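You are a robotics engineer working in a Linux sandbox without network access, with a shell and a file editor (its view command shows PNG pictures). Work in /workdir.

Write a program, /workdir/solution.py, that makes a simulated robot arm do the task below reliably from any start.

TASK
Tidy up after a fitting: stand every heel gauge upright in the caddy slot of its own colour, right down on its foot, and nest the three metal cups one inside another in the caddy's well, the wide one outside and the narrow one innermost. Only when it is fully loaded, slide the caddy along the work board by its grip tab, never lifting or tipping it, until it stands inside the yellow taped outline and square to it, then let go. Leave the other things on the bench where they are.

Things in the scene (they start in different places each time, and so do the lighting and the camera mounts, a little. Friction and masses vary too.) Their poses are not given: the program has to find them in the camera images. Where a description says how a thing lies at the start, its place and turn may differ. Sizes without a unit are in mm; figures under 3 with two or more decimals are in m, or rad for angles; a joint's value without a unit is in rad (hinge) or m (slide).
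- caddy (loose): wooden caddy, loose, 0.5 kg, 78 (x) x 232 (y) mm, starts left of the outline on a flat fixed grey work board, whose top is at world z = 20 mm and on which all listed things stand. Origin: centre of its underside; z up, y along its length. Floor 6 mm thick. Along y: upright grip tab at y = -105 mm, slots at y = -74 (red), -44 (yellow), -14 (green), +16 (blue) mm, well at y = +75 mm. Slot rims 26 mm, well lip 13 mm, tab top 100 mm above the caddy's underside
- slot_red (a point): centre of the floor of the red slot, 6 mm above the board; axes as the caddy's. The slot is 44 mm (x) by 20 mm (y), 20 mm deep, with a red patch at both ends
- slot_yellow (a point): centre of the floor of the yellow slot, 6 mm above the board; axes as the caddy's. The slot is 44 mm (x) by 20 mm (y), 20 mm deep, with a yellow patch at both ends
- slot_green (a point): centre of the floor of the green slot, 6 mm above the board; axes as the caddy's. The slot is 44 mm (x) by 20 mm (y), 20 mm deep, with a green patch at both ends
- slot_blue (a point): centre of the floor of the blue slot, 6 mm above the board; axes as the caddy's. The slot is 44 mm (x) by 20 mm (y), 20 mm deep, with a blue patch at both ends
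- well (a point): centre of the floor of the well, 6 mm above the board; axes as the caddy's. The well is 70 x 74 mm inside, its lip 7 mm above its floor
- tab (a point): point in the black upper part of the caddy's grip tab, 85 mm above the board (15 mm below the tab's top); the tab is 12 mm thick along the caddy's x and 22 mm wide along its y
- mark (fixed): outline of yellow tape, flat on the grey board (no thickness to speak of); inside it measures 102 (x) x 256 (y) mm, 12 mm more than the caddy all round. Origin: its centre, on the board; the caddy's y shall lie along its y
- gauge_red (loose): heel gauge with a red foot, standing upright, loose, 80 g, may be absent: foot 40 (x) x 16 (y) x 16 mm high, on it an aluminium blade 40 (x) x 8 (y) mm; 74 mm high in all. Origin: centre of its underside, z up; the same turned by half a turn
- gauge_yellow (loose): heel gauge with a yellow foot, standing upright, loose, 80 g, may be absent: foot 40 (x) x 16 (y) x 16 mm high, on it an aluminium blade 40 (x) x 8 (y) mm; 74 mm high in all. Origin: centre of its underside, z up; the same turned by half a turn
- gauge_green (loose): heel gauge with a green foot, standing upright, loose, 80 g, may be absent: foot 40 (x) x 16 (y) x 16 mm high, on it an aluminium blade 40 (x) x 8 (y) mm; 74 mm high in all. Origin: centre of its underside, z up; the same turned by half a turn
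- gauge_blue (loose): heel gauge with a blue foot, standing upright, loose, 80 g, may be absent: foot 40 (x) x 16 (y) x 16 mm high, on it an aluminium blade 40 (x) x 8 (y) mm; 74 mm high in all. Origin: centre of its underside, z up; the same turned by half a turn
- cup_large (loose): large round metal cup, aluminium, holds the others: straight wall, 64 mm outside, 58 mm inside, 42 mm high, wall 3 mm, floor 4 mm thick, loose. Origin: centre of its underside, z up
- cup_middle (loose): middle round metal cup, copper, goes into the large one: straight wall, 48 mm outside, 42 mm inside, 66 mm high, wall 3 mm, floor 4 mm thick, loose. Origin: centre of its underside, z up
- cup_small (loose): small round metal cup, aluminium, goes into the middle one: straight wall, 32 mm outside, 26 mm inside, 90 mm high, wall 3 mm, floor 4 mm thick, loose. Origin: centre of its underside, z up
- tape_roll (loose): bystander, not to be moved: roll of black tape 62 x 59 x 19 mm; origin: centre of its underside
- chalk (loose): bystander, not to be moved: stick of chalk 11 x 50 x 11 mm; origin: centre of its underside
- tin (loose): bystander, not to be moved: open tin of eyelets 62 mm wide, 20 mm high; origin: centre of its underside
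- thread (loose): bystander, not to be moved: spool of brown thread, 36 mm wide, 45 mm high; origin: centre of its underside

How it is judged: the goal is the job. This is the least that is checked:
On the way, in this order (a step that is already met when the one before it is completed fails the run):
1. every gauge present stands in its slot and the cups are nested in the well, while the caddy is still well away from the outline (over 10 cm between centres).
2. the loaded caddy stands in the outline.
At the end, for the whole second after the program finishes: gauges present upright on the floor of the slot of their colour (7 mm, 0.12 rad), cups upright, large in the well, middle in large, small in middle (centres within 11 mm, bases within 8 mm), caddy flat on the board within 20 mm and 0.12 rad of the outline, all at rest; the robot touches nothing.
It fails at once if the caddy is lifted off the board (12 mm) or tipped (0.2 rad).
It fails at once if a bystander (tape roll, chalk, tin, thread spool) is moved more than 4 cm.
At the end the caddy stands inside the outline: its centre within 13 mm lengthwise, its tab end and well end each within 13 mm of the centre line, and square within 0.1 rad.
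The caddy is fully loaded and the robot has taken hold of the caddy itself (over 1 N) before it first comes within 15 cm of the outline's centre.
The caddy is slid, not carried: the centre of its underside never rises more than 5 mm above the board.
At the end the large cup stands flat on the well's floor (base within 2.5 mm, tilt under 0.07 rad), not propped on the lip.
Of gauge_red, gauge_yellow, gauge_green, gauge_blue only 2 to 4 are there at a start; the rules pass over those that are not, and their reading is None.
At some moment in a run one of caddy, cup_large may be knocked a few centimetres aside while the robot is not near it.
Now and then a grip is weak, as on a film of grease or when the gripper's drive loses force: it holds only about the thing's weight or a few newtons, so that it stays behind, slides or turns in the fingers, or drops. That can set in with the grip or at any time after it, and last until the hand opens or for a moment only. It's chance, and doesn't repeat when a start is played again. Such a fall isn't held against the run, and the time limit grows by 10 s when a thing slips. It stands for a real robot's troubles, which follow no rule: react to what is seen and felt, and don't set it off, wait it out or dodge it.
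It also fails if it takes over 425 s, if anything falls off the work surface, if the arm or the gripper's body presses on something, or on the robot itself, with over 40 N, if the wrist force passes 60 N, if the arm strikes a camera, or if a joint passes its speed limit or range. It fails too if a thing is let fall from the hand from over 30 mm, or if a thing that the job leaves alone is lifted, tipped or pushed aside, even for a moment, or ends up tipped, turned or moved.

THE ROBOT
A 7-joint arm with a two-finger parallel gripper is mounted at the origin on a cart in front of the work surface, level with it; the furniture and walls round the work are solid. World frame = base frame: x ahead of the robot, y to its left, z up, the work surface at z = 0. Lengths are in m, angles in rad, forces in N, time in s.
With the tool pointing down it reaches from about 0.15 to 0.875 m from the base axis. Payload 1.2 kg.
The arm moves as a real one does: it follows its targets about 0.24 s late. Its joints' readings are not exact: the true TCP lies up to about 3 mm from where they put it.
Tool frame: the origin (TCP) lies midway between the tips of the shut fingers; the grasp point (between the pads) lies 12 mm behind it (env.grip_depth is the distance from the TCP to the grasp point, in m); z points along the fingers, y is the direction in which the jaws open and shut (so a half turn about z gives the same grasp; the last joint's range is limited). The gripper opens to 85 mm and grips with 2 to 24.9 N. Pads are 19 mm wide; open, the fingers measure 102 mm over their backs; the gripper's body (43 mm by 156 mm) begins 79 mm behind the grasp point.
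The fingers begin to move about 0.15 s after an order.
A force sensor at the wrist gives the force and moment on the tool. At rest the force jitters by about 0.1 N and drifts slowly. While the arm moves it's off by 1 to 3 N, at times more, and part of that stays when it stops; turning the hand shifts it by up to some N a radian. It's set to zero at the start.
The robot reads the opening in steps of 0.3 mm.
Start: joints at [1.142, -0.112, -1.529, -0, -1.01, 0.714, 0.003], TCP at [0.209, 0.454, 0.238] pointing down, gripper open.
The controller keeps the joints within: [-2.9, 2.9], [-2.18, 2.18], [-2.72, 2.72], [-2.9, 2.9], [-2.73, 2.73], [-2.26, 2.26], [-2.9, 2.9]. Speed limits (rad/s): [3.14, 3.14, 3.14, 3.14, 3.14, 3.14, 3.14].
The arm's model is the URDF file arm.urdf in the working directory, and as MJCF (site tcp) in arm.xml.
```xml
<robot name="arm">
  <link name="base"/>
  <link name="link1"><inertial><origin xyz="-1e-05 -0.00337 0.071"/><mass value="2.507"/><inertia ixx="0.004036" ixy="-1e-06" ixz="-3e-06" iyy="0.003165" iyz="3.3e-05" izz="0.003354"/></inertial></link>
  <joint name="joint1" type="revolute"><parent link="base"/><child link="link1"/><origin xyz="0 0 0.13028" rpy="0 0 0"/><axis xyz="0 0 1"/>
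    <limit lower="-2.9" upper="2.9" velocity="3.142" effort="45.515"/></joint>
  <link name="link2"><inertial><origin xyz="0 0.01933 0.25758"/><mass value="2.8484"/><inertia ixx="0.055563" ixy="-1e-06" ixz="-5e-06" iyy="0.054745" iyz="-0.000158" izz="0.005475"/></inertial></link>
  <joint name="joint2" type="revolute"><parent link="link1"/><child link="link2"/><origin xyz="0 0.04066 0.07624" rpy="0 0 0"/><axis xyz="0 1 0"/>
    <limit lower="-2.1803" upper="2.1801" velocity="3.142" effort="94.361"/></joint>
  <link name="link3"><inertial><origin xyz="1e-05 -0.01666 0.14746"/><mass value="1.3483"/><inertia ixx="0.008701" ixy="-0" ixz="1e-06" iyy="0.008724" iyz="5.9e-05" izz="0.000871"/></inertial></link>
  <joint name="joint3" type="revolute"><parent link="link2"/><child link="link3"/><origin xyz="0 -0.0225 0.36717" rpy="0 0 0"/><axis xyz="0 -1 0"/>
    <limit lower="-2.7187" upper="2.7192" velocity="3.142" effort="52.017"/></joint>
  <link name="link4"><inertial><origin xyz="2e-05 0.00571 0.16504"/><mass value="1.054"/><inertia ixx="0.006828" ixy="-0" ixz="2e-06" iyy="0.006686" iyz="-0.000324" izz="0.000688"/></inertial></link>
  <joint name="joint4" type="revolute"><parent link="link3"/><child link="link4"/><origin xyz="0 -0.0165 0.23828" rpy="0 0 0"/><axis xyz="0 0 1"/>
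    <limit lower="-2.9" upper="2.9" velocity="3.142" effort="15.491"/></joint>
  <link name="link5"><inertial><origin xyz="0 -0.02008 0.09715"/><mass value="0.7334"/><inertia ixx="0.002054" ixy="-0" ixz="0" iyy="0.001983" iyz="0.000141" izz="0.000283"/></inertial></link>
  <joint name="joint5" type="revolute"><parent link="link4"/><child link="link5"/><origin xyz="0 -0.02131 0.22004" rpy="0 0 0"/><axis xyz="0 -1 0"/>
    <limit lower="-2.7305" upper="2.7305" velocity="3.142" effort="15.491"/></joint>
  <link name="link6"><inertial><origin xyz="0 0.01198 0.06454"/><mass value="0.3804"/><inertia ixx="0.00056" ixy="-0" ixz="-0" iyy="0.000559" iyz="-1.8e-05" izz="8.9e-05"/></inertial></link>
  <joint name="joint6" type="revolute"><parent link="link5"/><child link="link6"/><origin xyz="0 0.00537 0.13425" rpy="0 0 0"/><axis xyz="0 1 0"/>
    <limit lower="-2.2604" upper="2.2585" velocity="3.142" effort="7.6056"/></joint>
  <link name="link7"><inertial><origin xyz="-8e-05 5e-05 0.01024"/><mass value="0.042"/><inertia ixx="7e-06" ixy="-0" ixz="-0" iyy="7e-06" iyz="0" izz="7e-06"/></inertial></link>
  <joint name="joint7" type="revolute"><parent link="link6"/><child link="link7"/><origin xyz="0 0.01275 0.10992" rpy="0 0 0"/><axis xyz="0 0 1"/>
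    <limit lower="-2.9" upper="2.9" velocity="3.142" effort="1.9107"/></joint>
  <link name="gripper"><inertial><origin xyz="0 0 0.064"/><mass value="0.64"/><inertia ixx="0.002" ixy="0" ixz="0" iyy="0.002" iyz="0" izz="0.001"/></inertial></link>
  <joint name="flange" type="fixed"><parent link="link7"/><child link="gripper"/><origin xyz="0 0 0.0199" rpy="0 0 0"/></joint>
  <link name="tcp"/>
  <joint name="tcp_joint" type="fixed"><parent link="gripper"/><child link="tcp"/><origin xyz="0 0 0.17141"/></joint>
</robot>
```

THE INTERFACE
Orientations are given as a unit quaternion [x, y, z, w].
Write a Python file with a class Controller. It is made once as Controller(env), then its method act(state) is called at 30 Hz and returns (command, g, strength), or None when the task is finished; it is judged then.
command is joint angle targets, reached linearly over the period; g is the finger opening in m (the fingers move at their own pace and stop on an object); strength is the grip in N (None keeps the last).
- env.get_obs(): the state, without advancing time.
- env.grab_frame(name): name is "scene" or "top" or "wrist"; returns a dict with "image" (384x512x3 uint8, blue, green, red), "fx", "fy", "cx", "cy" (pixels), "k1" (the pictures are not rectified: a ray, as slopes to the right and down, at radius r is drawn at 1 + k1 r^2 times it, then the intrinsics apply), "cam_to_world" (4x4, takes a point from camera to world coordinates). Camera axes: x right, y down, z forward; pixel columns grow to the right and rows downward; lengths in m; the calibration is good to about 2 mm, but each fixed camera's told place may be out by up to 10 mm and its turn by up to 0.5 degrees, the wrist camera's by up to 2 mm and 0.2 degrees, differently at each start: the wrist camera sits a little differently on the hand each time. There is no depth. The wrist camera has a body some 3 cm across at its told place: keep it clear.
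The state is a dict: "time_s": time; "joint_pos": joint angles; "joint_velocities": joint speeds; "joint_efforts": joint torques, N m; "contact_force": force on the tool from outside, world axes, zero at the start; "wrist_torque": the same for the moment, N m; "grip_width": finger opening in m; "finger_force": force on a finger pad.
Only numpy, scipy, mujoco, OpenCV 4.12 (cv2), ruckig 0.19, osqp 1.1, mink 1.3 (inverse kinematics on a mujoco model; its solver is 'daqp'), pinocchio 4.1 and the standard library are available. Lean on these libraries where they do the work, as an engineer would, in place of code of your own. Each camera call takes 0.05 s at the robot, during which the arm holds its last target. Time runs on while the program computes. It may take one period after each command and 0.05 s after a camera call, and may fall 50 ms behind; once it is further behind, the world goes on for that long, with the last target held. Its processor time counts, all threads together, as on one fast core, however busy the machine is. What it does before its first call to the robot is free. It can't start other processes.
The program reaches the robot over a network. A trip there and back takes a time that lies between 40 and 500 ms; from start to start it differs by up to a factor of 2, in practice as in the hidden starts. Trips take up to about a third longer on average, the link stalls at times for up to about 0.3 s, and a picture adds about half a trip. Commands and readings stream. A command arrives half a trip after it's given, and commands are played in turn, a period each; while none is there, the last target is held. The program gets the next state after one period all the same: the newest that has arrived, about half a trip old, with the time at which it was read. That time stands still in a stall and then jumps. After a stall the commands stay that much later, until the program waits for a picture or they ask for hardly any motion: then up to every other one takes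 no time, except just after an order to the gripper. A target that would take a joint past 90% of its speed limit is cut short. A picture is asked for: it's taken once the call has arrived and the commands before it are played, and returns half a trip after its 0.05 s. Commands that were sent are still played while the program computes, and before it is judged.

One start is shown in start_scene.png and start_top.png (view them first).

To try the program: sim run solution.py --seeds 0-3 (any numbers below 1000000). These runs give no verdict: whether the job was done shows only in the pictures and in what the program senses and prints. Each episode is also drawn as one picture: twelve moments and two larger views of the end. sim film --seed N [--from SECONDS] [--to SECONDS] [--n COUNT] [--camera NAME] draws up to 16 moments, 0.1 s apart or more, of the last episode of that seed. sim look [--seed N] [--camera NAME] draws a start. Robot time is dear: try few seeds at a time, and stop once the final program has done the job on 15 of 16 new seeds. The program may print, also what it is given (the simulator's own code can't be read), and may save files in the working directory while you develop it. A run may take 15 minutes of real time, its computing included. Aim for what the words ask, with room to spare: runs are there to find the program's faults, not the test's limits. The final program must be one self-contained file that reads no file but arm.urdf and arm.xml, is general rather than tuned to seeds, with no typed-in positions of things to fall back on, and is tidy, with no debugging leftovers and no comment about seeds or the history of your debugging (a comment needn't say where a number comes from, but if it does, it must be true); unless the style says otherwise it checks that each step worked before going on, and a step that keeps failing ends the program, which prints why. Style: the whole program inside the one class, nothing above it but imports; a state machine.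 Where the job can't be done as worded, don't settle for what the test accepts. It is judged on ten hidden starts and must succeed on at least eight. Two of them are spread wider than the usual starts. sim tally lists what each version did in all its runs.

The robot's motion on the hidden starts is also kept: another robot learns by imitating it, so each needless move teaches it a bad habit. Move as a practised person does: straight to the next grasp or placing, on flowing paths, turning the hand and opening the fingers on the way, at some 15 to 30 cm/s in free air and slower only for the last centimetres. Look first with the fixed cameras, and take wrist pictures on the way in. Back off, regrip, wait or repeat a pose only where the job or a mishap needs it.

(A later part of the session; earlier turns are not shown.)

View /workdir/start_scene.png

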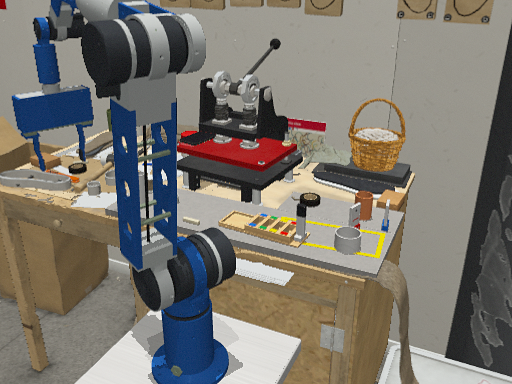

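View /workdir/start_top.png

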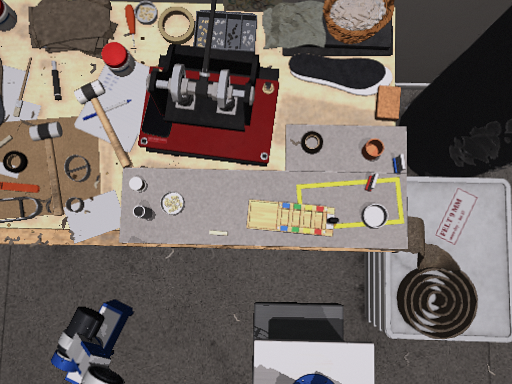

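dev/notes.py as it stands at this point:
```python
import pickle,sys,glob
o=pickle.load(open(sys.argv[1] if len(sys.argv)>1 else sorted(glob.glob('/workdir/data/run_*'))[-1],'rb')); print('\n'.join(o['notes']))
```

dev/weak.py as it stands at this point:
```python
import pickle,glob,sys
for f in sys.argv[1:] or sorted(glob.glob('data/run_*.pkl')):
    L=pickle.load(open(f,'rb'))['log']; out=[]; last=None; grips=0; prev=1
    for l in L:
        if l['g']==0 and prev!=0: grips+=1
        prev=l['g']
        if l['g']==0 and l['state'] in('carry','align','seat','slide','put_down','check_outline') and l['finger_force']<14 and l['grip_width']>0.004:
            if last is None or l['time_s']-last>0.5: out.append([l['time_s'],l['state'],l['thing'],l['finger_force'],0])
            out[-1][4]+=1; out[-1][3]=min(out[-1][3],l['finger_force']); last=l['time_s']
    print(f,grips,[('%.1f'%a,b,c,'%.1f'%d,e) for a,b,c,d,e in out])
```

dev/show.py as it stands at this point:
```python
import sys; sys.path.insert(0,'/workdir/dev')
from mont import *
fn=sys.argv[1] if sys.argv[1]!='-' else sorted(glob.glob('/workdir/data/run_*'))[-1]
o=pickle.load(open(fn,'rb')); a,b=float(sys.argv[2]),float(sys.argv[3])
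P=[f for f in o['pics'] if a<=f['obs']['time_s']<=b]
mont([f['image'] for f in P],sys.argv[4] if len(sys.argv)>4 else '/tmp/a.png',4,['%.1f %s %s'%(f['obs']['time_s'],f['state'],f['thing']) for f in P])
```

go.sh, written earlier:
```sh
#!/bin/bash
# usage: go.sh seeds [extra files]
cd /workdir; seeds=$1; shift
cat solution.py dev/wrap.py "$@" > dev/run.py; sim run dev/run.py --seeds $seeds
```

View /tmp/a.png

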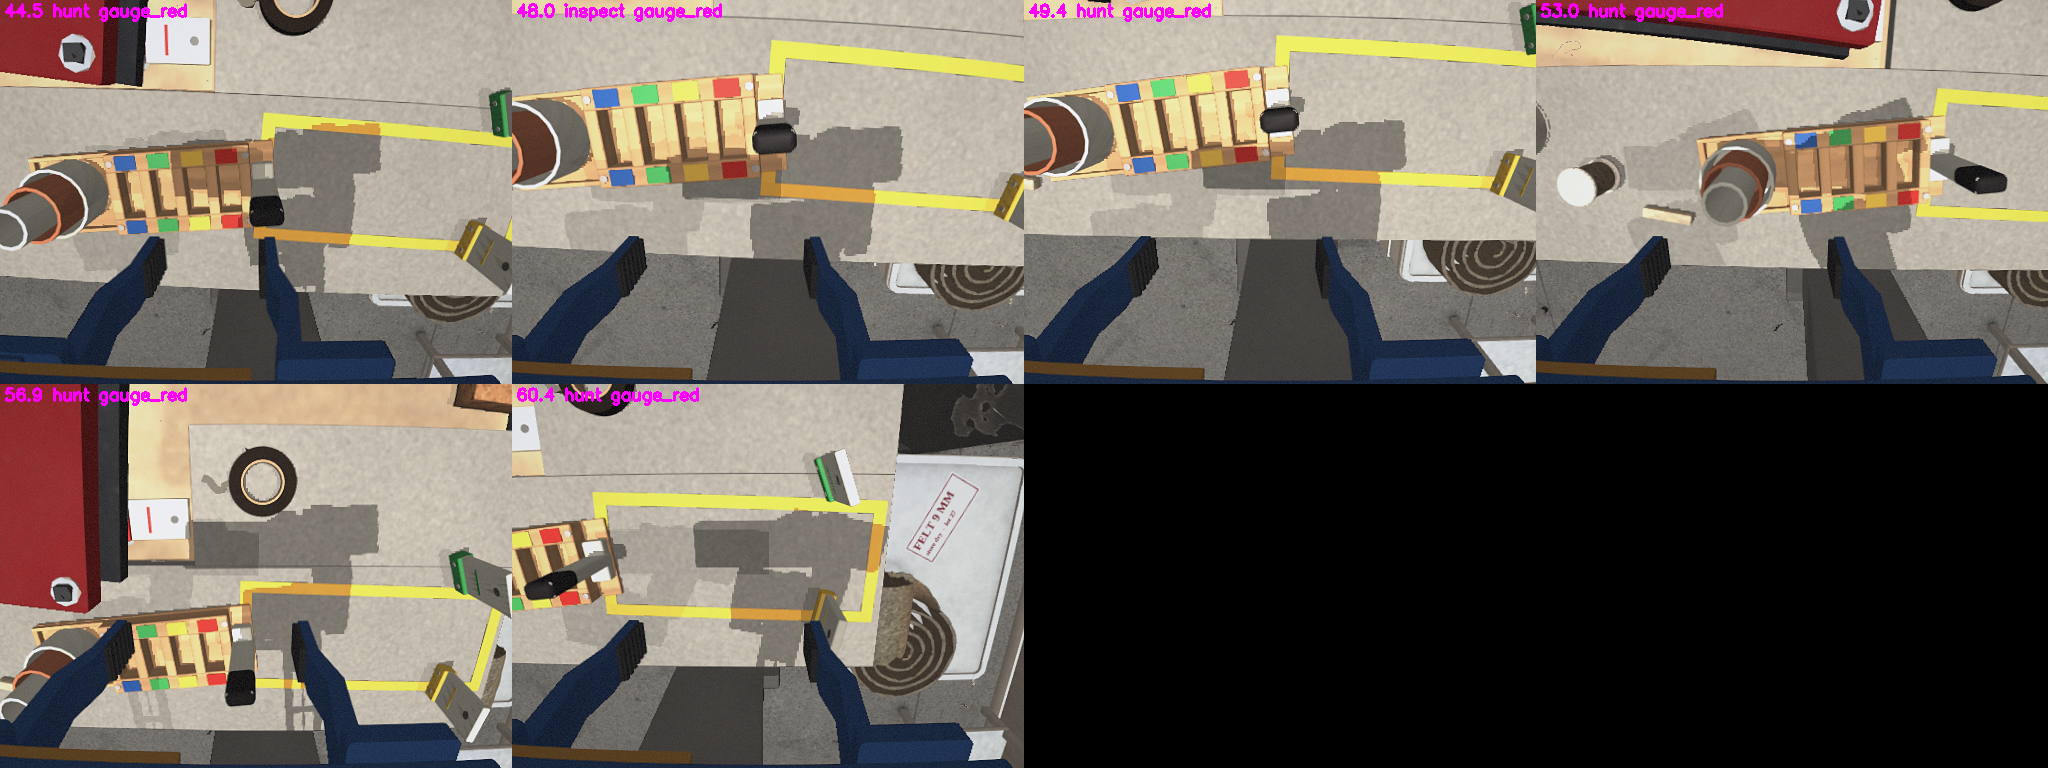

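```bash
cd /workdir && sim film --seed 8 --from 41.8 --to 43.4 --n 12 --camera scene
```

```text
picture: /workdir/pics/part_1_8.png
```

View /workdir/pics/part_1_8.png

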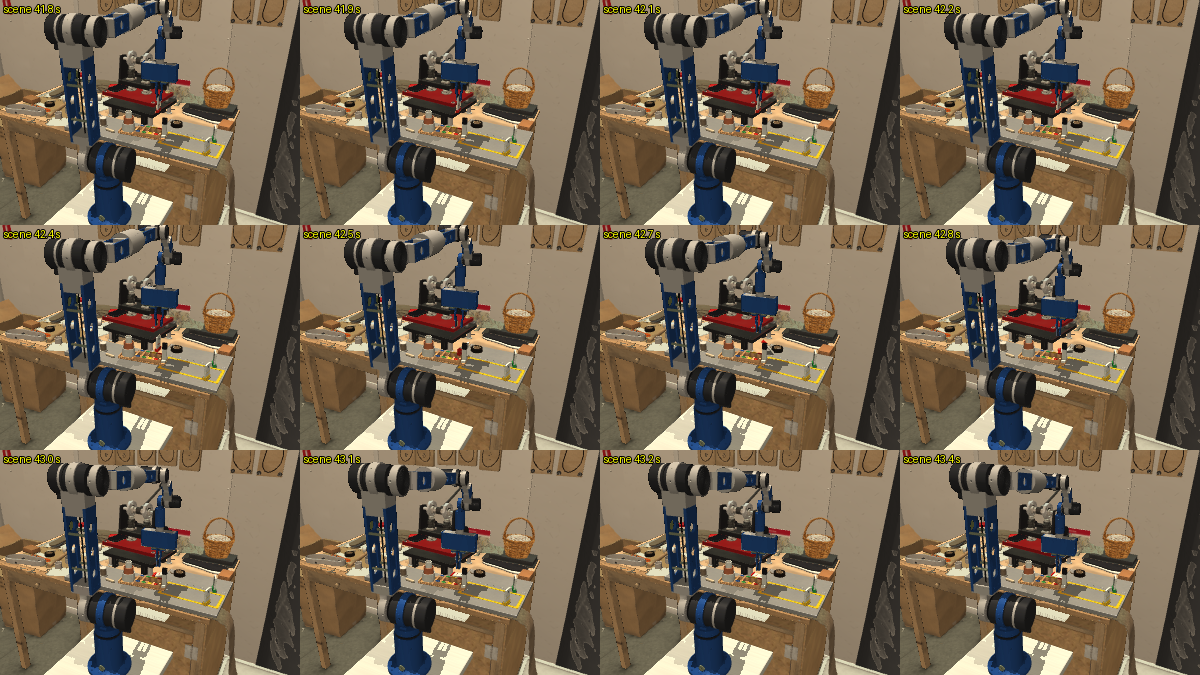

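```bash
cd /workdir && dev/go.sh 12-13 dev/tabslip.py
```

```text
seed 12: ran (95.59 s, 3.92 s of it while the program computed)
  peaks (forces smoothed over 0.04 s; joint_speed as a share of its limit): {'wrist_N': 7.56, 'joint_speed': 0.4}
  printed:
    16.3 s: cup_middle or the caddy has shifted
    72.6 s: the tab slipped out of the fingers
    74.0 s: the caddy has moved
    75.4 s: gauge_green is not in its place
    91.6 s: the caddy stands 5 mm off
    94.0 s: the caddy stands in the outline with cup_large, cup_middle, cup_small, gauge_red, gauge_yellow, gauge_blue, gauge_green
    data/run_1799228817_8a52.pkl
seed 13: ran (111.92 s, 5.71 s of it while the program computed)
  peaks (forces smoothed over 0.04 s; joint_speed as a share of its limit): {'wrist_N': 18.45, 'joint_speed': 0.45}
  printed:
    52.4 s: gauge_blue or the caddy has shifted
    55.9 s: gauge_blue caught on the rim
    56.4 s: gauge_green is not in its place
    101.8 s: the tab slipped out of the fingers
    103.2 s: the caddy has moved
    110.3 s: the caddy stands in the outline with cup_large, cup_middle, cup_small, gauge_green, gauge_blue
    data/run_1799228817_896b.pkl
seed 12 drawn, picture: /workdir/pics/film_27_12.png
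seed 13 drawn, picture: /workdir/pics/film_27_13.png
2 run
```

```bash
cd /workdir && python dev/notes.py data/run_1799228817_8a52.pkl | awk '$1>12&&$1<20||$1>62' | cut -c1-150; echo; python dev/notes.py data/run_1799228817_896b.pkl | awk '$1>39'| cut -c1-150; python dev/weak.py data/run_1799228817*; python dev/show.py data/run_1799228817_8a52.pkl 66 95 /tmp/a.png;  python dev/show.py data/run_1799228817_896b.pkl 45 80 /tmp/b.png
```

View /tmp/a.png

View /tmp/b.png

```text
 12.49    sup cup_middle 0.98 [620.8 -36.3  19.1] yaw 0.000 up 1.000
 12.49 grasp cup_middle cpu 0.04
 13.97 carry cup_middle cpu 0.01
 16.30    sup cup_middle 0.89 [522.7 229.9 111.5] yaw -0.006 up 1.000
 16.30    sup cup_middle 0.89 [522.7 229.9 111.6] yaw -0.006 up 1.000
 16.30    sup cup_middle 0.89 [522.7 229.9 111.5] yaw -0.006 up 1.000
 16.30    held [ 0.  0. 45.] -> [ 0.2  1.  45. ] pitch 0.000
 16.30    sup caddy 0.37 [513.3 156.6  22.5] yaw 0.045 up 1.000
 16.30    sup caddy 0.91 [570.9 161.3  20.4] yaw 0.151 up 1.000
 16.30    sup cup_large 0.91 [557.1 234.9  23.9] yaw 0.151 up 1.000
 16.30 carry cup_middle cpu 0.23
 17.65    sup cup_middle 0.90 [549.3 234.9  94.3] yaw 0.120 up 1.000
 17.65    sup cup_middle 0.90 [549.3 234.9  94.2] yaw 0.120 up 1.000
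 17.65    sup cup_middle 0.90 [549.3 234.9  94.3] yaw 0.120 up 1.000
 17.65    held [ 0.2  1.  45. ] -> [ 0.2  1.  45. ] pitch 0.000
 17.65    sup caddy 0.90 [570.3 161.7  20.4] yaw 0.154 up 1.000
 17.65    sup cup_large 0.96 [556.8 235.   24.8] yaw 0.154 up 1.000
 17.65 seat cup_middle cpu 0.12
 63.48    sup gauge_blue 0.78 [568.5 178.3 139.8] yaw 0.154 up 1.000
 63.48    sup gauge_blue 0.78 [568.6 178.3 140.1] yaw 0.154 up 1.000
 63.48    sup gauge_blue 0.78 [568.5 178.3 139.8] yaw 0.154 up 1.000
 63.48    held [ 0.  0. 51.] -> [-0.   0.6 50.9] pitch 0.000
 63.48    sup caddy 0.91 [570.8 162.1  19.7] yaw 0.151 up 1.000
 63.48    sup cup_large 0.98 [556.9 235.6  25. ] yaw 0.151 up 1.000
 63.48    sup gauge_green 0.94 [572.5 148.6  25.8] yaw 0.174 up 1.000
 63.48    sup gauge_green 0.84 [574.2 148.6  45.8] yaw 0.174 up 1.000
 63.48 seat gauge_blue cpu 0.17
 65.92 reach_tab caddy cpu 0.00
 68.47    sup caddy 0.88 [572.1 161.1  20.2] yaw 0.146 up 1.000
 68.47    sup gauge_red 0.94 [583.1  87.7  26.7] yaw 0.148 up 1.000
 68.47    sup gauge_red 0.63 [583.1  84.5  46.7] yaw 0.148 up 1.000
 68.47    sup gauge_yellow 1.00 [580.  121.9  20.3] yaw 0.157 up 1.000
 68.47    sup gauge_yellow 0.54 [580.  121.   40.3] yaw 0.157 up 1.000
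 68.47    sup gauge_green 0.95 [574.  147.5  26.3] yaw 0.152 up 1.000
 68.47    sup gauge_green 0.28 [573.2 150.9  46.3] yaw 0.209 up 1.000
 68.47    sup gauge_blue 0.94 [569.7 176.9  26.2] yaw 0.145 up 1.000
 68.47    sup gauge_blue 0.90 [569.7 179.4  46.2] yaw 0.145 up 1.000
 68.47 grasp_tab caddy cpu 0.16
 70.16 slide caddy cpu 0.01
 70.60 TABSLIP
 72.62 reach_tab caddy cpu 0.00
 73.97    sup caddy 0.15 [535.7  83.4  21.4] yaw 0.084 up 1.000
 73.97    sup caddy 0.93 [566.1 132.1  20.1] yaw 0.031 up 1.000
 73.97    sup gauge_red 0.91 [568.8  58.1  26.1] yaw 0.030 up 1.000
 73.97    sup gauge_red 0.53 [567.9  54.1  46.1] yaw -0.026 up 1.000
 73.97    sup gauge_yellow 0.90 [568.1  87.6  26.2] yaw 0.071 up 1.000
 73.97    sup gauge_yellow 0.68 [562.   83.3  46.2] yaw 0.071 up 1.000
 73.97 reach_tab caddy cpu 0.20
 75.40    sup caddy 0.91 [566.4 132.1  20. ] yaw 0.027 up 1.000
 75.40    sup gauge_red 0.86 [568.3  57.4  26.7] yaw 0.023 up 1.000
 75.40    sup gauge_red 0.64 [568.3  53.   46.7] yaw -0.027 up 1.000
 75.40    sup gauge_yellow 1.00 [569.   87.9  26.1] yaw 0.018 up 1.000
 75.40    sup gauge_yellow 0.33 [568.1  90.4  46.1] yaw 0.071 up 1.000
 75.40    sup gauge_green 0.56 [566.4 118.1  26.1] yaw 0.037 up 1.000
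 75.40    sup gauge_green 0.85 [566.4 120.7  46.1] yaw -0.020 up 1.000
 75.40 hunt gauge_green cpu 0.13
 77.58    sup caddy 0.88 [565.4 133.2  19.6] yaw 0.031 up 1.000
 77.58    fallen gauge_green [566.8 118.1]
 77.58    sup gauge_green 0.94 [565.5 119.   25. ] yaw 0.036 up 1.000
 77.58 reach gauge_green cpu 0.23
 78.84    sup gauge_green 0.96 [565.3 119.   25.2] yaw 0.036 up 1.000
 78.84 grasp gauge_green cpu 0.06
 80.42 carry gauge_green cpu 0.00
 81.89    sup gauge_green 0.78 [565.7 119.6 152.3] yaw 0.032 up 1.000
 81.89    sup gauge_green 0.78 [565.7 119.6 152.4] yaw 0.032 up 1.000
 81.89    sup gauge_green 0.78 [565.7 119.6 152.3] yaw 0.032 up 1.000
 81.89    held [ 0.  0. 51.] -> [ 0.   0.7 50.4] pitch 0.000
 81.89    sup caddy 0.92 [564.9 133.   19.3] yaw 0.032 up 1.000
 81.89    sup cup_large 0.93 [560.5 207.7  25.1] yaw 0.032 up 1.000
 81.89    sup gauge_blue 0.93 [564.6 148.6  25.3] yaw 0.031 up 1.000
 81.89    sup gauge_blue 0.83 [568.9 146.1  45.3] yaw -0.027 up 1.000
 81.89 seat gauge_green cpu 0.13
 84.46 reach_tab caddy cpu 0.01
 86.88    sup caddy 0.88 [566.8 132.1  19.7] yaw 0.023 up 1.000
 86.88    sup gauge_red 0.96 [568.3  57.5  26.9] yaw 0.027 up 1.000
 86.88    sup gauge_red 0.59 [566.9  53.7  46.9] yaw 0.027 up 1.000
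 86.88    sup gauge_yellow 1.00 [569.8  93.3  18.6] yaw 0.033 up 1.000
 86.88    sup gauge_yellow 0.39 [569.1  91.7  38.6] yaw -0.022 up 1.000
 86.88    sup gauge_green 0.96 [566.9 118.1  25.8] yaw 0.030 up 1.000
 86.88    sup gauge_green 0.29 [566.9 123.8  45.8] yaw -0.026 up 1.000
 86.88 grasp_tab caddy cpu 0.14
 88.55 slide caddy cpu 0.01
 91.57    sup caddy 0.83 [ 494.5 -105.9   20.5] yaw -0.113 up 1.000
 91.57 slide caddy cpu 0.08
 92.67    sup caddy 0.84 [ 492.9 -107.9   20.4] yaw -0.109 up 1.000
 92.67 leave caddy cpu 0.08
 94.04 done caddy cpu 0.00

 40.62 carry gauge_green cpu 0.01
 43.72    sup gauge_green 0.86 [522.6 149.6  90.1] yaw -0.104 up 1.000
 43.72    sup gauge_green 0.87 [521.8 150.   87.1] yaw -0.106 up 1.000
 43.72    sup gauge_green 0.86 [522.6 149.6  90.1] yaw -0.104 up 1.000
 43.72    held [ 0.  0. 51.] -> [-0.1 -0.8 51. ] pitch 0.000
 43.72    sup caddy 0.90 [524.2 165.5  19.4] yaw -0.105 up 1.000
 43.72    sup cup_large 0.91 [533.  240.5  24. ] yaw -0.105 up 1.000
 43.72    sup cup_small 0.97 [536.6 239.1  32.2] yaw -0.105 up 1.000
 43.72 seat gauge_green cpu 0.16
 45.88 reach gauge_blue cpu 0.00
 48.16    sup gauge_blue 0.95 [453.2 357.3  19.5] yaw -0.151 up 1.000
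 48.16 grasp gauge_blue cpu 0.08
 49.85 carry gauge_blue cpu 0.00
 52.40    sup gauge_blue 0.85 [524.4 181.6 137.6] yaw -0.102 up 1.000
 52.40    sup gauge_blue 0.86 [525.2 181.2 140.4] yaw -0.103 up 1.000
 52.40    sup gauge_blue 0.85 [524.4 181.6 137.6] yaw -0.102 up 1.000
 52.40    held [-0.  0. 51.] -> [ 1.1 -0.5 51.1] pitch 0.000
 52.40    sup caddy 0.21 [529.1 177.4  24.9] yaw -0.099 up 1.000
 52.40    sup caddy 0.85 [530.  196.9  19.2] yaw -0.098 up 1.000
 52.40    sup cup_large 0.90 [537.6 266.   25. ] yaw -0.098 up 1.000
 52.40    sup gauge_green 0.91 [537.3 185.7  25.1] yaw -0.134 up 0.925
 52.40    sup gauge_green 0.77 [535.7 184.   45.1] yaw -0.079 up 0.925
 52.40 carry gauge_blue cpu 0.27
 53.86    sup gauge_blue 0.87 [530.4 205.4 125.6] yaw -0.098 up 1.000
 53.86    sup gauge_blue 0.87 [530.4 205.4 125.6] yaw -0.099 up 1.000
 53.86    sup gauge_blue 0.87 [530.4 205.4 125.6] yaw -0.098 up 1.000
 53.86    held [ 1.1 -0.5 51.1] -> [ 1.1 -0.6 51.1] pitch 0.000
 53.86    sup caddy 0.88 [529.7 196.8  19.1] yaw -0.098 up 1.000
 53.86    sup cup_large 0.91 [537.3 266.   25. ] yaw -0.098 up 1.000
 53.86    sup gauge_green 0.59 [528.4 185.6  25.1] yaw -0.103 up 1.000
 53.86    sup gauge_green 0.64 [535.4 180.9  45.1] yaw -0.050 up 1.000
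 53.86 seat gauge_blue cpu 0.12
 56.42    sup gauge_blue 0.70 [528.7 213.   64.1] yaw -0.102 up 1.000
 56.42    sup gauge_blue 0.70 [528.9 212.9  64.9] yaw -0.100 up 1.000
 56.42    sup gauge_blue 0.70 [528.7 213.   64.1] yaw -0.102 up 1.000
 56.42    held [ 1.1 -0.6 51.1] -> [ 1.6 -0.4 51. ] pitch 0.000
 56.42    sup caddy 0.91 [529.6 197.2  19.9] yaw -0.095 up 1.000
 56.42    sup cup_large 0.87 [536.9 266.5  24.4] yaw -0.095 up 1.000
 56.42    sup gauge_green 0.46 [523.8 178.7  26. ] yaw -0.075 up 1.000
 56.42    sup gauge_green 0.54 [519.3 180.5  46. ] yaw -0.032 up 1.000
 56.42 put_down gauge_blue cpu 0.19
 61.07 hunt gauge_green cpu 0.00
 63.07    sup caddy 0.85 [530.  197.   19.7] yaw -0.097 up 1.000
 63.07    fallen gauge_green [528.3 183.2]
 63.07    sup gauge_green 0.90 [528.9 180.5  27.3] yaw 3.038 up 0.952
 63.07 inspect gauge_green cpu 1.89
 66.20    sup gauge_green 0.93 [529.1 180.6  28.1] yaw 3.037 up 0.952
 66.20    sup gauge_green 0.59 [524.8 186.3  19.7] yaw 3.039 up 1.000
 66.20 pick_up gauge_green cpu 0.12
 70.58 put_down gauge_green cpu 0.03
 75.51 reach gauge_green cpu 0.00
 78.12    sup gauge_green 0.94 [468.3   5.5  20. ] yaw -3.134 up 1.000
 78.12 grasp gauge_green cpu 0.07
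 79.81 carry gauge_green cpu 0.00
 82.55    sup gauge_green 0.85 [527.5 181.7  88.7] yaw -0.097 up 1.000
 82.55    sup gauge_green 0.85 [527.4 181.8  88.4] yaw -0.097 up 1.000
 82.55    sup gauge_green 0.85 [527.5 181.7  88.7] yaw -0.097 up 1.000
 82.55    held [-0.  0. 51.] -> [ 0.2 -0.6 51.1] pitch 0.000
 82.55    sup caddy 0.89 [529.7 197.1  19.5] yaw -0.094 up 1.000
 82.55    sup cup_large 0.90 [537.1 266.4  24.7] yaw -0.094 up 1.000
 82.55    sup cup_small 0.94 [540.6 265.1  32.2] yaw -0.094 up 1.000
 82.55 seat gauge_green cpu 0.15
 84.86 reach gauge_blue cpu 0.00
 87.20    sup gauge_blue 0.93 [508.3 403.9  19.9] yaw -0.004 up 1.000
 87.20 grasp gauge_blue cpu 0.07
 88.83 carry gauge_blue cpu 0.00
 91.09    sup gauge_blue 0.86 [531.2 221.7 152.9] yaw -0.092 up 1.000
 91.09    sup gauge_blue 0.85 [531.6 221.6 154.3] yaw -0.092 up 1.000
 91.09    sup gauge_blue 0.86 [531.2 221.7 152.9] yaw -0.092 up 1.000
 91.09    held [ 0.  0. 51.] -> [ 0.5 -0.6 51. ] pitch 0.000
 91.09    sup caddy 0.86 [529.7 196.6  19.2] yaw -0.098 up 1.000
 91.09    sup cup_large 0.90 [537.3 265.8  24.9] yaw -0.098 up 1.000
 91.09    sup gauge_green 0.84 [528.7 183.   25.3] yaw -0.080 up 1.000
 91.09    sup gauge_green 0.83 [531.4 183.   45.3] yaw -0.080 up 1.000
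 91.09 seat gauge_blue cpu 0.15
 93.84 reach_tab caddy cpu 0.01
 96.53    sup caddy 0.91 [529.7 198.   18.5] yaw -0.098 up 1.000
 96.53    sup gauge_green 0.90 [528.3 183.5  26. ] yaw -0.096 up 1.000
 96.53    sup gauge_green 0.40 [527.4 180.3  46. ] yaw -0.096 up 1.000
 96.53 grasp_tab caddy cpu 0.13
 98.28 slide caddy cpu 0.01
 99.78 TABSLIP
101.78 reach_tab caddy cpu 0.00
103.25    sup caddy 0.16 [490.9 -14.9  17.9] yaw -0.060 up 1.000
103.25    sup caddy 0.84 [497.5  46.4  18.4] yaw -0.112 up 1.000
103.25 reach_tab caddy cpu 0.18
104.76    sup caddy 0.88 [497.2  46.   18.7] yaw -0.111 up 1.000
104.76    sup gauge_green 0.93 [495.6  30.8  27.3] yaw -0.114 up 1.000
104.76    sup gauge_green 0.41 [494.8  27.5  47.3] yaw -0.058 up 1.000
104.76    sup gauge_blue 0.75 [501.8  62.7  24.7] yaw -0.112 up 1.000
104.76    sup gauge_blue 0.69 [502.7  68.8  44.7] yaw -0.112 up 1.000
104.76 grasp_tab caddy cpu 0.12
106.48 slide caddy cpu 0.01
108.67    sup caddy 0.87 [470.3 -84.2  19.4] yaw -0.127 up 1.000
108.67 leave caddy cpu 0.07
110.26 done caddy cpu 0.00
data/run_1799228817_896b.pkl 10 [('100.3', 'slide', 'caddy', '0.0', 13)]
data/run_1799228817_8a52.pkl 10 [('71.2', 'slide', 'caddy', '0.0', 14)]
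```

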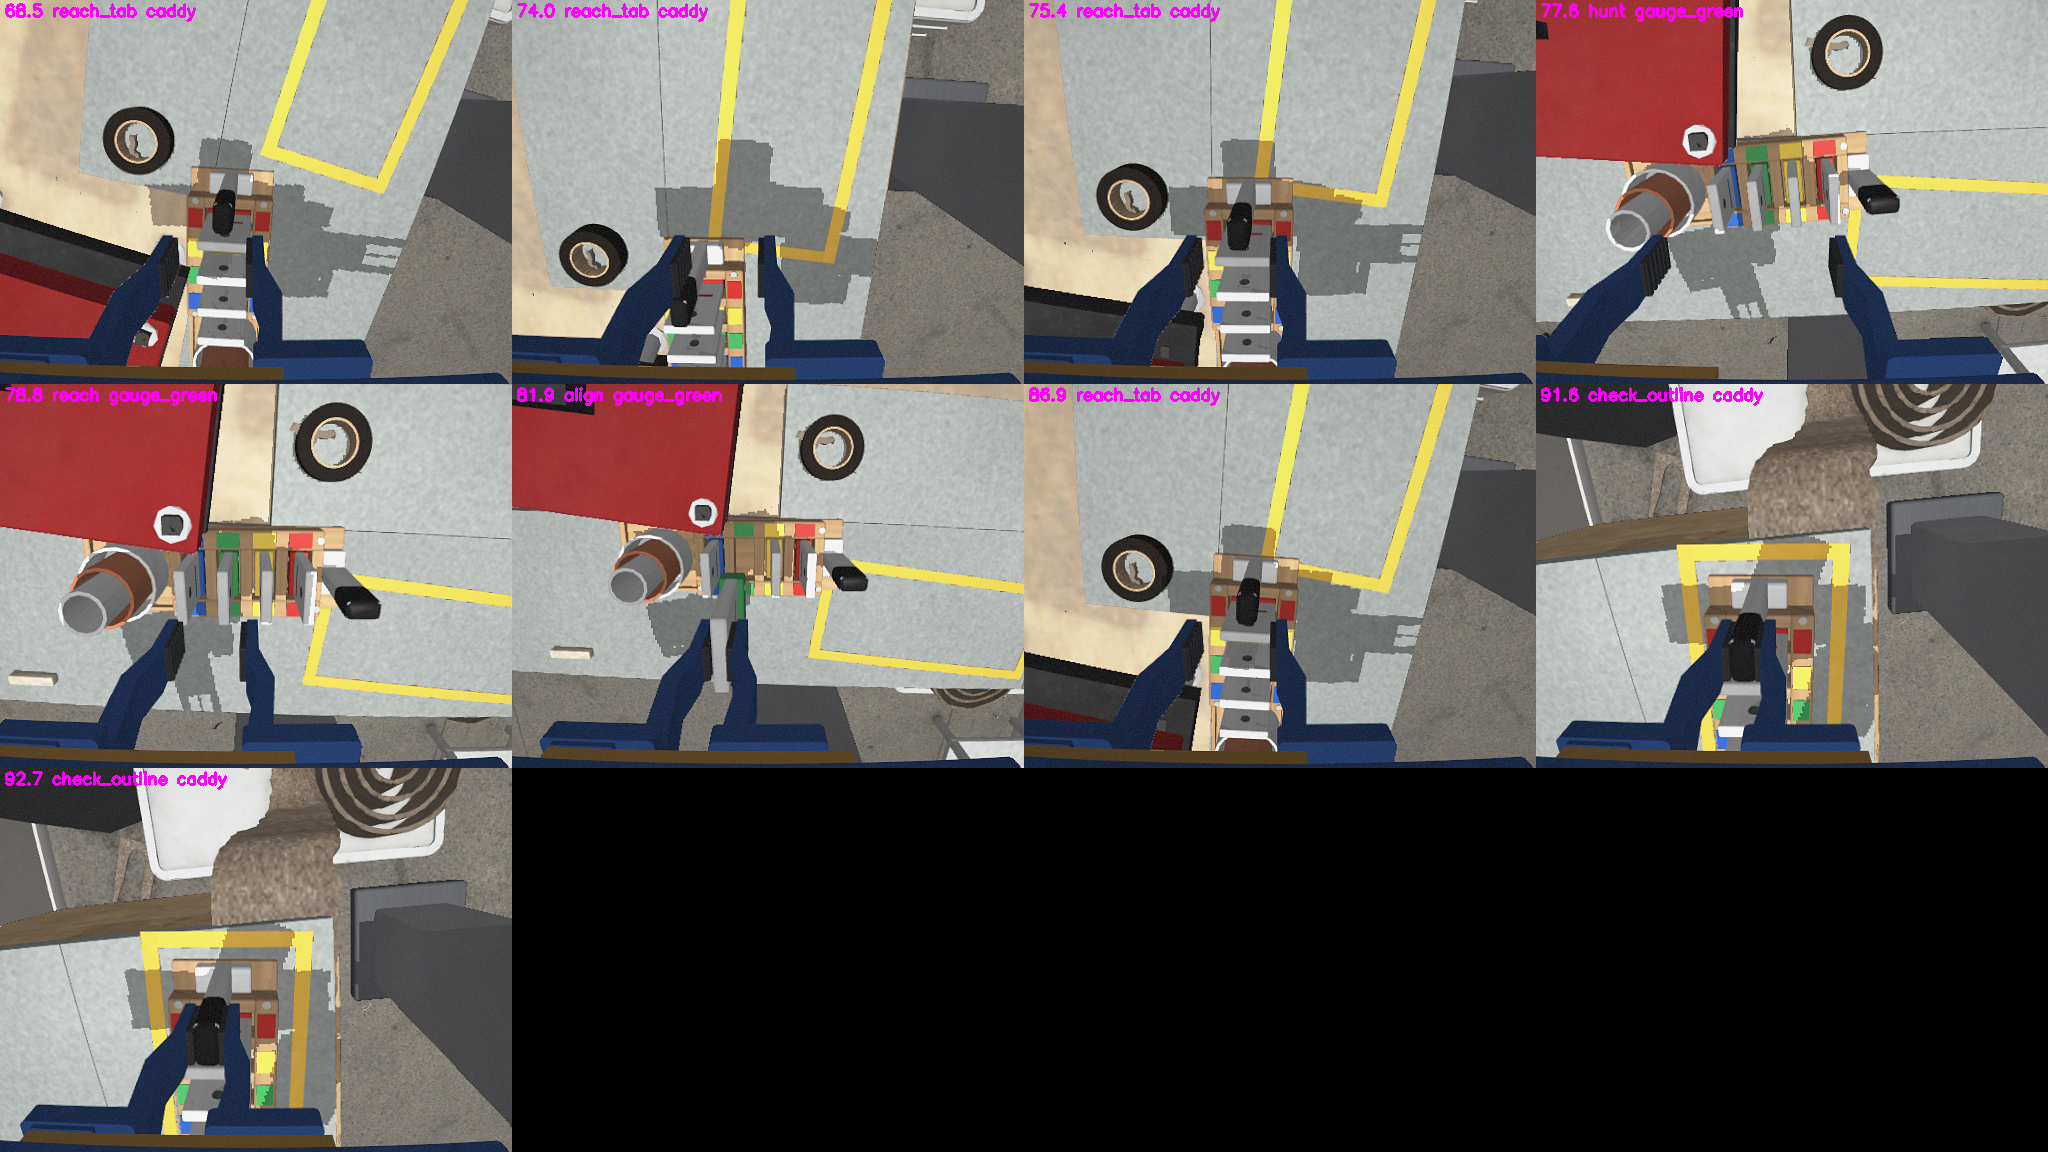

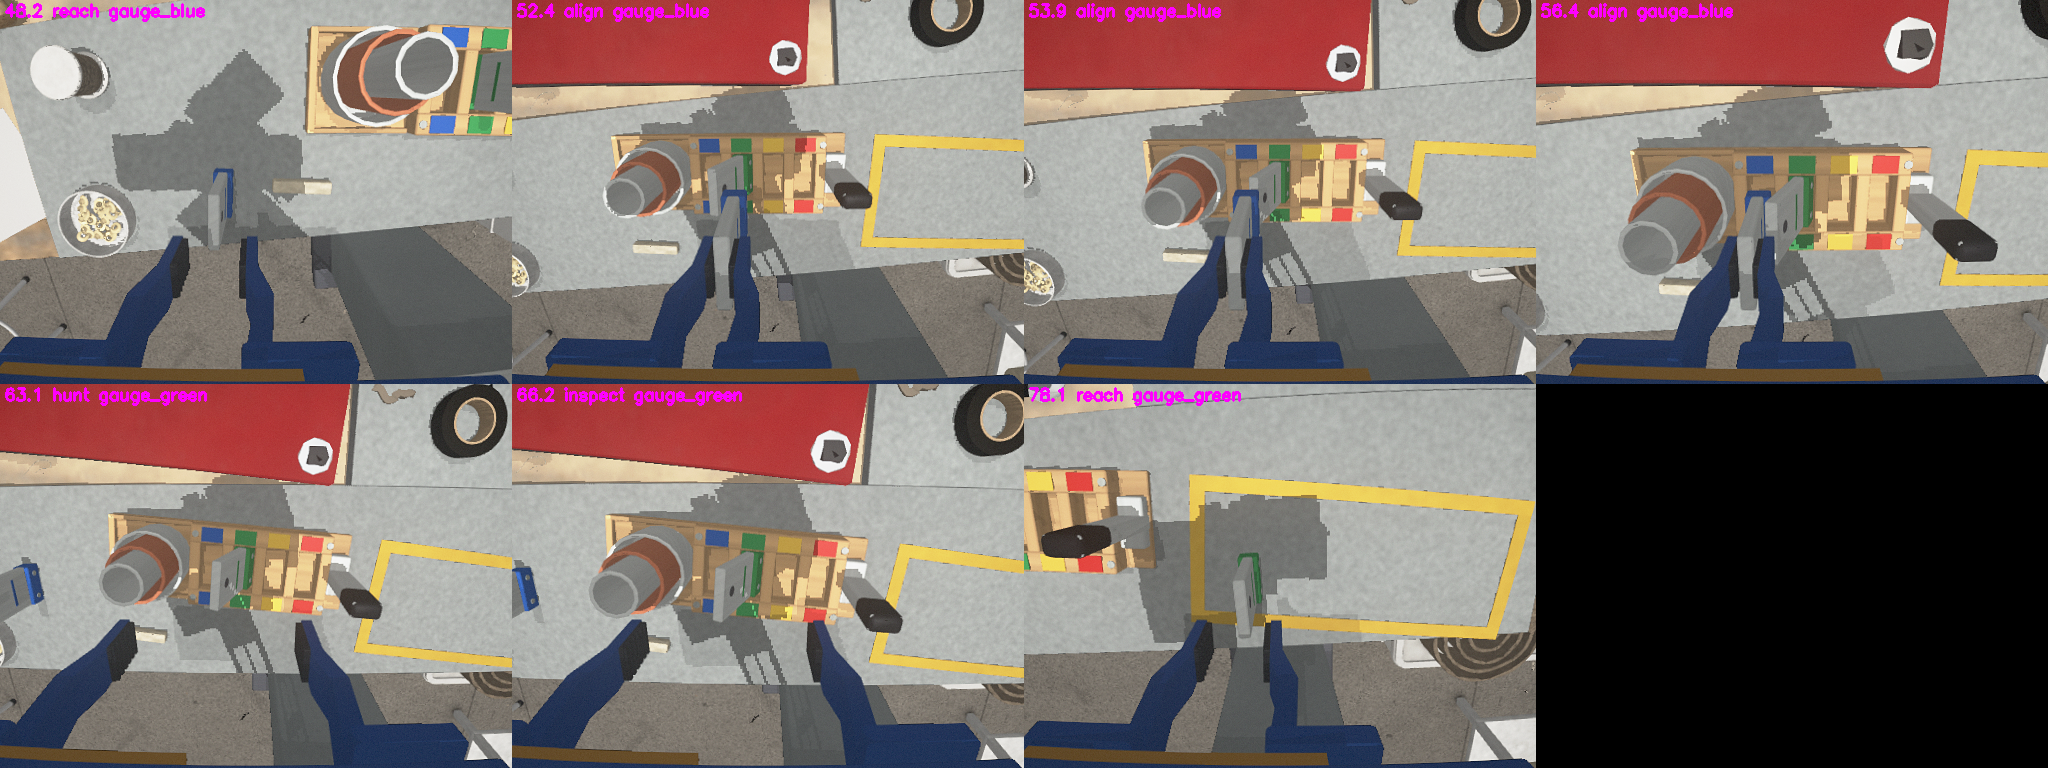

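```bash
cd /workdir && cat dev/replay.py && cat > dev/t_lean.py <<'E'
import sys; sys.path.insert(0,'dev')
from replay import *
import glob
for f in sorted(glob.glob('data/run_*.pkl')):
    for p in pickle.load(open(f,'rb'))['pics']:
        if p['cam']!='wrist' or p['state'] not in('align','reach_tab','hunt') : continue
        names=[n for n in p['loaded'] if n in C.GAUGES]
        if p['state']=='hunt' and p['thing'] in C.GAUGES: names.append(p['thing'])
        if not names: continue
        v=load(p)
        if p['state']=='align': C._find_held(v)
        if not C._find_caddy(v): continue
        out=[]
        for n in names:
            r=[]
            for s in (0,1,-1):
                g=C.poses['caddy']@C._place(n)@C._pose((0,-.0025*s,.0024*abs(s)),(-.31*s,0,0))
                q,sc=C._search(v,n,g,.002,.0); r.append('%.2f/%.2f/%d'%(sc,C._support(v,n,q),len(C._features(v,n,q,C._others(v,n)).edges)))
            out.append(n[6]+' '+' '.join(r))
        print(f[-8:-4],'%.1f'%p['obs']['time_s'],p['state'][:9],p['thing'][6:7],' | '.join(out))
E
```

```text
import os; os.environ['OPENBLAS_NUM_THREADS']='1'
import sys,time; sys.path.insert(0,'/workdir/dev')
from mont import *
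exec(open('/workdir/solution.py').read())
class Env:
    grip_depth=0.012
    def grab_frame(s,n): return {k:s.f[k] for k in ('image','fx','fy','cx','cy','k1','cam_to_world')}
    def get_obs(s): return s.f['obs']
env=Env(); C=Controller(env)
def load(f):
    env.f=f; C.poses=dict(f['poses']); C.loaded=dict(f['loaded']); C.held=f['held']; C.thing=f['thing']; C.mount=f['mount']; C.board_z=f['board_z']; C.target=f['target']; C.reading=f['obs']
    return C._look_wrist() if f['cam']=='wrist' else C._look_fixed(f['cam'])
def runs(): return sorted(glob.glob('/workdir/data/run_*'))
def overlay(v,items,centre=None,half=(60,90),k=5):
    im=cv2.resize(v.image,None,fx=k,fy=k,interpolation=cv2.INTER_CUBIC); im=cv2.convertScaleAbs(im,alpha=1.3)
    for n,p,col in items:
        for u in C._project(v,C._features(v,n,p,C._others(v,n)).edges): cv2.circle(im,tuple((u*k+(k-1)/2).round().astype(int)),1,col,-1)
    if centre is None: return im
    x,y=np.clip(np.array(centre,int),half,(512-half[0],384-half[1])); return im[(y-half[1])*k:(y+half[1])*k,(x-half[0])*k:(x+half[0])*k]
```

```bash
cd /workdir && python dev/t_lean.py
```

```text
0320 49.8 align y r 0.68/0.97/118 0.22/0.25/94 0.33/0.55/101
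0320 51.1 align y r 0.63/0.87/132 0.16/0.25/127 0.38/0.52/98
0320 60.6 align g r 0.59/0.84/134 0.18/0.24/114 0.35/0.49/116 | y 0.63/0.89/139 0.22/0.32/137 0.25/0.41/105
0320 64.8 align g r 0.71/0.87/117 0.19/0.22/105 0.34/0.47/101 | y 0.64/0.86/133 0.23/0.32/101 0.29/0.38/129
0320 66.7 align g r 0.72/0.93/102 0.23/0.19/102 0.46/0.62/132 | y 0.56/0.68/64 0.29/0.39/114 0.34/0.46/113
0320 71.2 align g r 0.76/0.92/120 0.18/0.24/122 0.49/0.64/128 | y 0.74/0.96/100 0.21/0.17/89 0.34/0.48/115
0320 80.4 align b r 0.65/0.88/115 0.19/0.31/114 0.32/0.48/117 | y 0.62/0.86/130 0.16/0.25/113 0.34/0.49/102 | g 0.73/0.92/104 0.36/0.33/87 0.27/0.36/123
0320 84.5 align b r 0.75/0.91/100 0.23/0.29/123 0.26/0.51/118 | y 0.63/0.84/104 0.17/0.28/128 0.29/0.43/126 | g 0.58/0.91/100 0.25/0.38/110 0.24/0.36/126
0320 86.3 align b r 0.66/0.91/126 0.22/0.33/87 0.48/0.72/121 | y 0.74/0.93/98 0.27/0.20/85 0.40/0.48/91 | g 0.77/0.95/92 0.24/0.40/129 0.34/0.50/91
0320 92.4 reach_tab  r 0.52/0.91/65 0.31/0.41/59 0.37/0.55/56 | y 0.68/0.90/52 0.24/0.29/47 0.30/0.20/27 | g 0.81/0.90/53 0.24/0.30/62 0.14/0.20/32 | b 0.60/0.69/21 0.52/0.62/15 0.32/0.39/41
2472 48.7 align y r 0.53/0.81/146 0.17/0.29/103 0.32/0.42/116
2472 57.9 align g r 0.47/0.64/134 0.17/0.27/122 0.32/0.49/100 | y 0.56/0.80/148 0.20/0.31/108 0.27/0.35/104
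2472 67.3 align b r 0.62/0.87/119 0.21/0.33/114 0.31/0.52/115 | y 0.47/0.63/132 0.16/0.27/102 0.29/0.42/123 | g 0.68/0.88/102 0.32/0.46/130 0.24/0.33/119
2472 72.6 reach_tab  r 0.75/0.95/59 0.32/0.41/65 0.42/0.53/35 | y 0.81/0.93/54 0.27/0.32/45 0.33/0.26/27 | g 0.81/0.96/48 0.24/0.32/56 0.13/0.49/19 | b 0.70/0.86/25 0.61/0.77/11 0.13/0.17/33
2473 45.7 align g y 0.58/0.84/146 0.27/0.45/130 0.30/0.46/129
2473 50.4 reach_tab  y 0.73/0.85/74 0.39/0.51/88 0.41/0.52/49 | g 0.81/0.94/50 0.24/0.34/54 0.21/0.65/21
9288 39.2 hunt r r 0.09/0.10/110 0.08/0.10/104 0.09/0.11/114
cf85 37.8 hunt r r 0.08/0.11/120 0.08/0.11/113 0.09/0.12/114
e8de 84.3 align y r 0.64/0.94/144 0.19/0.25/105 0.34/0.46/113
e8de 92.8 align g r 0.65/0.91/135 0.20/0.25/104 0.29/0.54/130 | y 0.84/0.94/100 0.40/0.45/101 0.26/0.35/113
e8de 102.0 align b r 0.74/0.92/122 0.20/0.29/114 0.31/0.50/121 | y 0.62/0.88/130 0.16/0.28/113 0.31/0.48/112 | g 0.85/0.95/100 0.23/0.35/109 0.28/0.37/117
e8de 107.3 reach_tab  r 0.82/0.94/63 0.30/0.58/62 0.42/0.60/28 | y 0.84/0.91/52 0.30/0.41/51 0.36/0.20/15 | g 0.82/0.93/48 0.28/0.36/46 0.20/0.26/38 | b 0.70/0.80/23 0.56/0.73/11 0.15/0.19/44
b78b 44.5 hunt r r 0.08/0.11/111 0.08/0.09/113 0.08/0.11/120
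b78b 49.4 hunt r r 0.11/0.13/47 0.10/0.12/87 0.11/0.14/87
b78b 53.0 hunt r r 0.11/0.17/119 0.10/0.14/95 0.13/0.17/99
b78b 56.9 hunt r r 0.10/0.14/104 0.07/0.13/113 0.10/0.14/94
b78b 60.4 hunt r r 0.10/0.13/53 0.12/0.14/33 0.08/0.10/93
b78b 66.5 hunt r r 0.17/0.17/0 0.17/0.17/0 0.17/0.17/0
b78b 70.1 hunt r r 0.12/0.15/80 0.12/0.14/85 0.12/0.14/41
b78b 73.8 hunt r r 0.13/0.14/29 0.13/0.09/37 0.08/0.09/40
b78b 78.9 hunt r r 0.17/0.17/0 0.17/0.17/0 0.17/0.17/0
b78b 82.4 hunt r r 0.14/0.09/33 0.11/0.11/35 0.09/0.10/46
b78b 86.0 hunt r r 0.08/0.12/93 0.09/0.12/85 0.09/0.10/74
b78b 89.9 hunt r r 0.11/0.16/51 0.10/0.14/85 0.14/0.19/61
b78b 93.5 hunt r r 0.17/0.17/0 0.17/0.17/0 0.17/0.17/0
b78b 97.7 hunt r r 0.08/0.10/101 0.09/0.11/102 0.10/0.13/108
b78b 101.4 hunt r r 0.14/0.17/64 0.10/0.15/99 0.15/0.19/54
b78b 105.1 hunt r r 0.17/0.17/0 0.17/0.17/0 0.17/0.17/0
d1cb 38.5 hunt r r 0.12/0.15/78 0.11/0.13/95 0.10/0.16/54
d1cb 41.8 hunt r r 0.10/0.11/51 0.10/0.12/35 0.09/0.09/47
d1cb 55.6 align y r 0.66/0.92/142 0.20/0.29/105 0.31/0.47/114
d1cb 58.4 hunt y r 0.49/0.71/133 0.17/0.24/114 0.33/0.48/99 | y 0.29/0.37/150 0.18/0.28/102 0.63/0.86/123
d1cb 76.7 align y r 0.64/0.92/146 0.18/0.32/103 0.36/0.51/99
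d1cb 85.8 align g r 0.63/0.90/135 0.20/0.30/105 0.28/0.42/120 | y 0.60/0.84/141 0.28/0.46/105 0.27/0.47/119
d1cb 88.2 hunt g r 0.44/0.55/112 0.27/0.46/123 0.20/0.29/95 | y 0.33/0.51/129 0.22/0.37/114 0.57/0.73/121 | g 0.22/0.29/109 0.15/0.22/119 0.24/0.28/101
d1cb 106.2 align g r 0.45/0.61/137 0.25/0.37/129 0.23/0.42/99 | y 0.42/0.57/123 0.17/0.30/123 0.70/0.90/136
d1cb 114.6 align b r 0.46/0.61/124 0.22/0.38/107 0.22/0.36/118 | y 0.36/0.46/130 0.20/0.30/104 0.76/0.92/123 | g 0.31/0.50/116 0.72/0.90/125 0.18/0.29/118
d1cb 115.7 hunt b r 0.44/0.60/122 0.26/0.41/127 0.21/0.35/117 | y 0.36/0.57/120 0.23/0.38/132 0.75/0.92/120 | g 0.23/0.35/137 0.70/0.87/138 0.16/0.26/103 | b 0.12/0.15/101 0.08/0.10/102 0.10/0.14/113
896b 52.4 align b g 0.40/0.64/106 0.71/0.88/108 0.19/0.26/102
896b 53.9 align b g 0.31/0.59/104 0.76/0.91/120 0.16/0.29/140
896b 56.4 align b g 0.23/0.41/134 0.73/0.92/119 0.15/0.23/105
896b 63.1 hunt g g 0.43/0.64/91 0.71/0.91/132 0.19/0.32/131
896b 91.1 align b g 0.63/0.84/136 0.17/0.24/130 0.29/0.46/113
896b 96.5 reach_tab  g 0.71/0.91/78 0.44/0.60/88 0.27/0.51/72 | b 0.75/0.86/30 0.59/0.67/14 0.18/0.23/37
896b 103.2 reach_tab  g 0.67/0.84/39 0.72/0.94/46 0.73/0.87/44 | b 0.17/0.17/0 0.17/0.17/0 0.17/0.17/0
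896b 104.8 reach_tab  g 0.69/0.93/79 0.39/0.49/97 0.38/0.51/60 | b 0.67/0.61/12 0.69/0.53/10 0.19/0.27/45
8a52 44.6 align y r 0.76/0.82/65 0.27/0.30/99 0.30/0.45/109
8a52 53.7 align g r 0.60/0.88/135 0.18/0.27/99 0.37/0.59/115 | y 0.80/0.87/95 0.32/0.34/69 0.26/0.37/124
8a52 63.5 align b r 0.71/0.90/121 0.18/0.30/114 0.34/0.56/119 | y 0.75/0.96/72 0.18/0.23/69 0.31/0.40/90 | g 0.69/0.94/108 0.24/0.32/98 0.29/0.45/87
8a52 68.5 reach_tab  r 0.85/0.96/65 0.36/0.59/76 0.39/0.61/33 | y 0.80/0.91/54 0.26/0.39/58 0.23/0.25/27 | g 0.84/0.96/48 0.30/0.45/56 0.21/0.27/34 | b 0.84/0.95/46 0.69/0.74/17 0.44/0.53/18
8a52 74.0 reach_tab  r 0.74/0.93/84 0.57/0.64/82 0.47/0.73/61 | y 0.62/0.71/26 0.60/0.23/24 0.48/0.69/72 | g 0.62/0.90/22 0.49/0.53/6 0.61/0.87/30 | b 0.17/0.17/0 0.17/0.17/0 0.17/0.17/0
8a52 75.4 reach_tab  r 0.67/0.85/104 0.39/0.49/111 0.38/0.52/62 | y 0.88/0.61/82 0.28/0.35/89 0.42/0.46/83 | g 0.43/0.59/90 0.33/0.46/60 0.25/0.31/32 | b 0.56/0.75/46 0.56/0.80/39 0.39/0.68/65
8a52 77.6 hunt g r 0.62/0.84/135 0.18/0.24/121 0.28/0.41/109 | y 0.67/0.91/100 0.28/0.35/114 0.25/0.35/131 | b 0.72/0.92/109 0.38/0.56/103 0.21/0.35/121 | g 0.75/0.94/135 0.33/0.51/117 0.18/0.23/105
8a52 81.9 align g r 0.67/0.90/134 0.18/0.29/122 0.31/0.44/121 | y 0.66/0.84/144 0.22/0.32/120 0.31/0.44/108 | b 0.69/0.92/113 0.37/0.58/121 0.19/0.26/86
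8a52 86.9 reach_tab  r 0.77/0.95/58 0.37/0.50/82 0.42/0.64/31 | y 0.80/0.96/52 0.31/0.43/60 0.18/0.25/21 | b 0.80/0.94/23 0.70/0.81/11 0.16/0.26/48 | g 0.85/0.96/48 0.35/0.43/53 0.11/0.16/23
```

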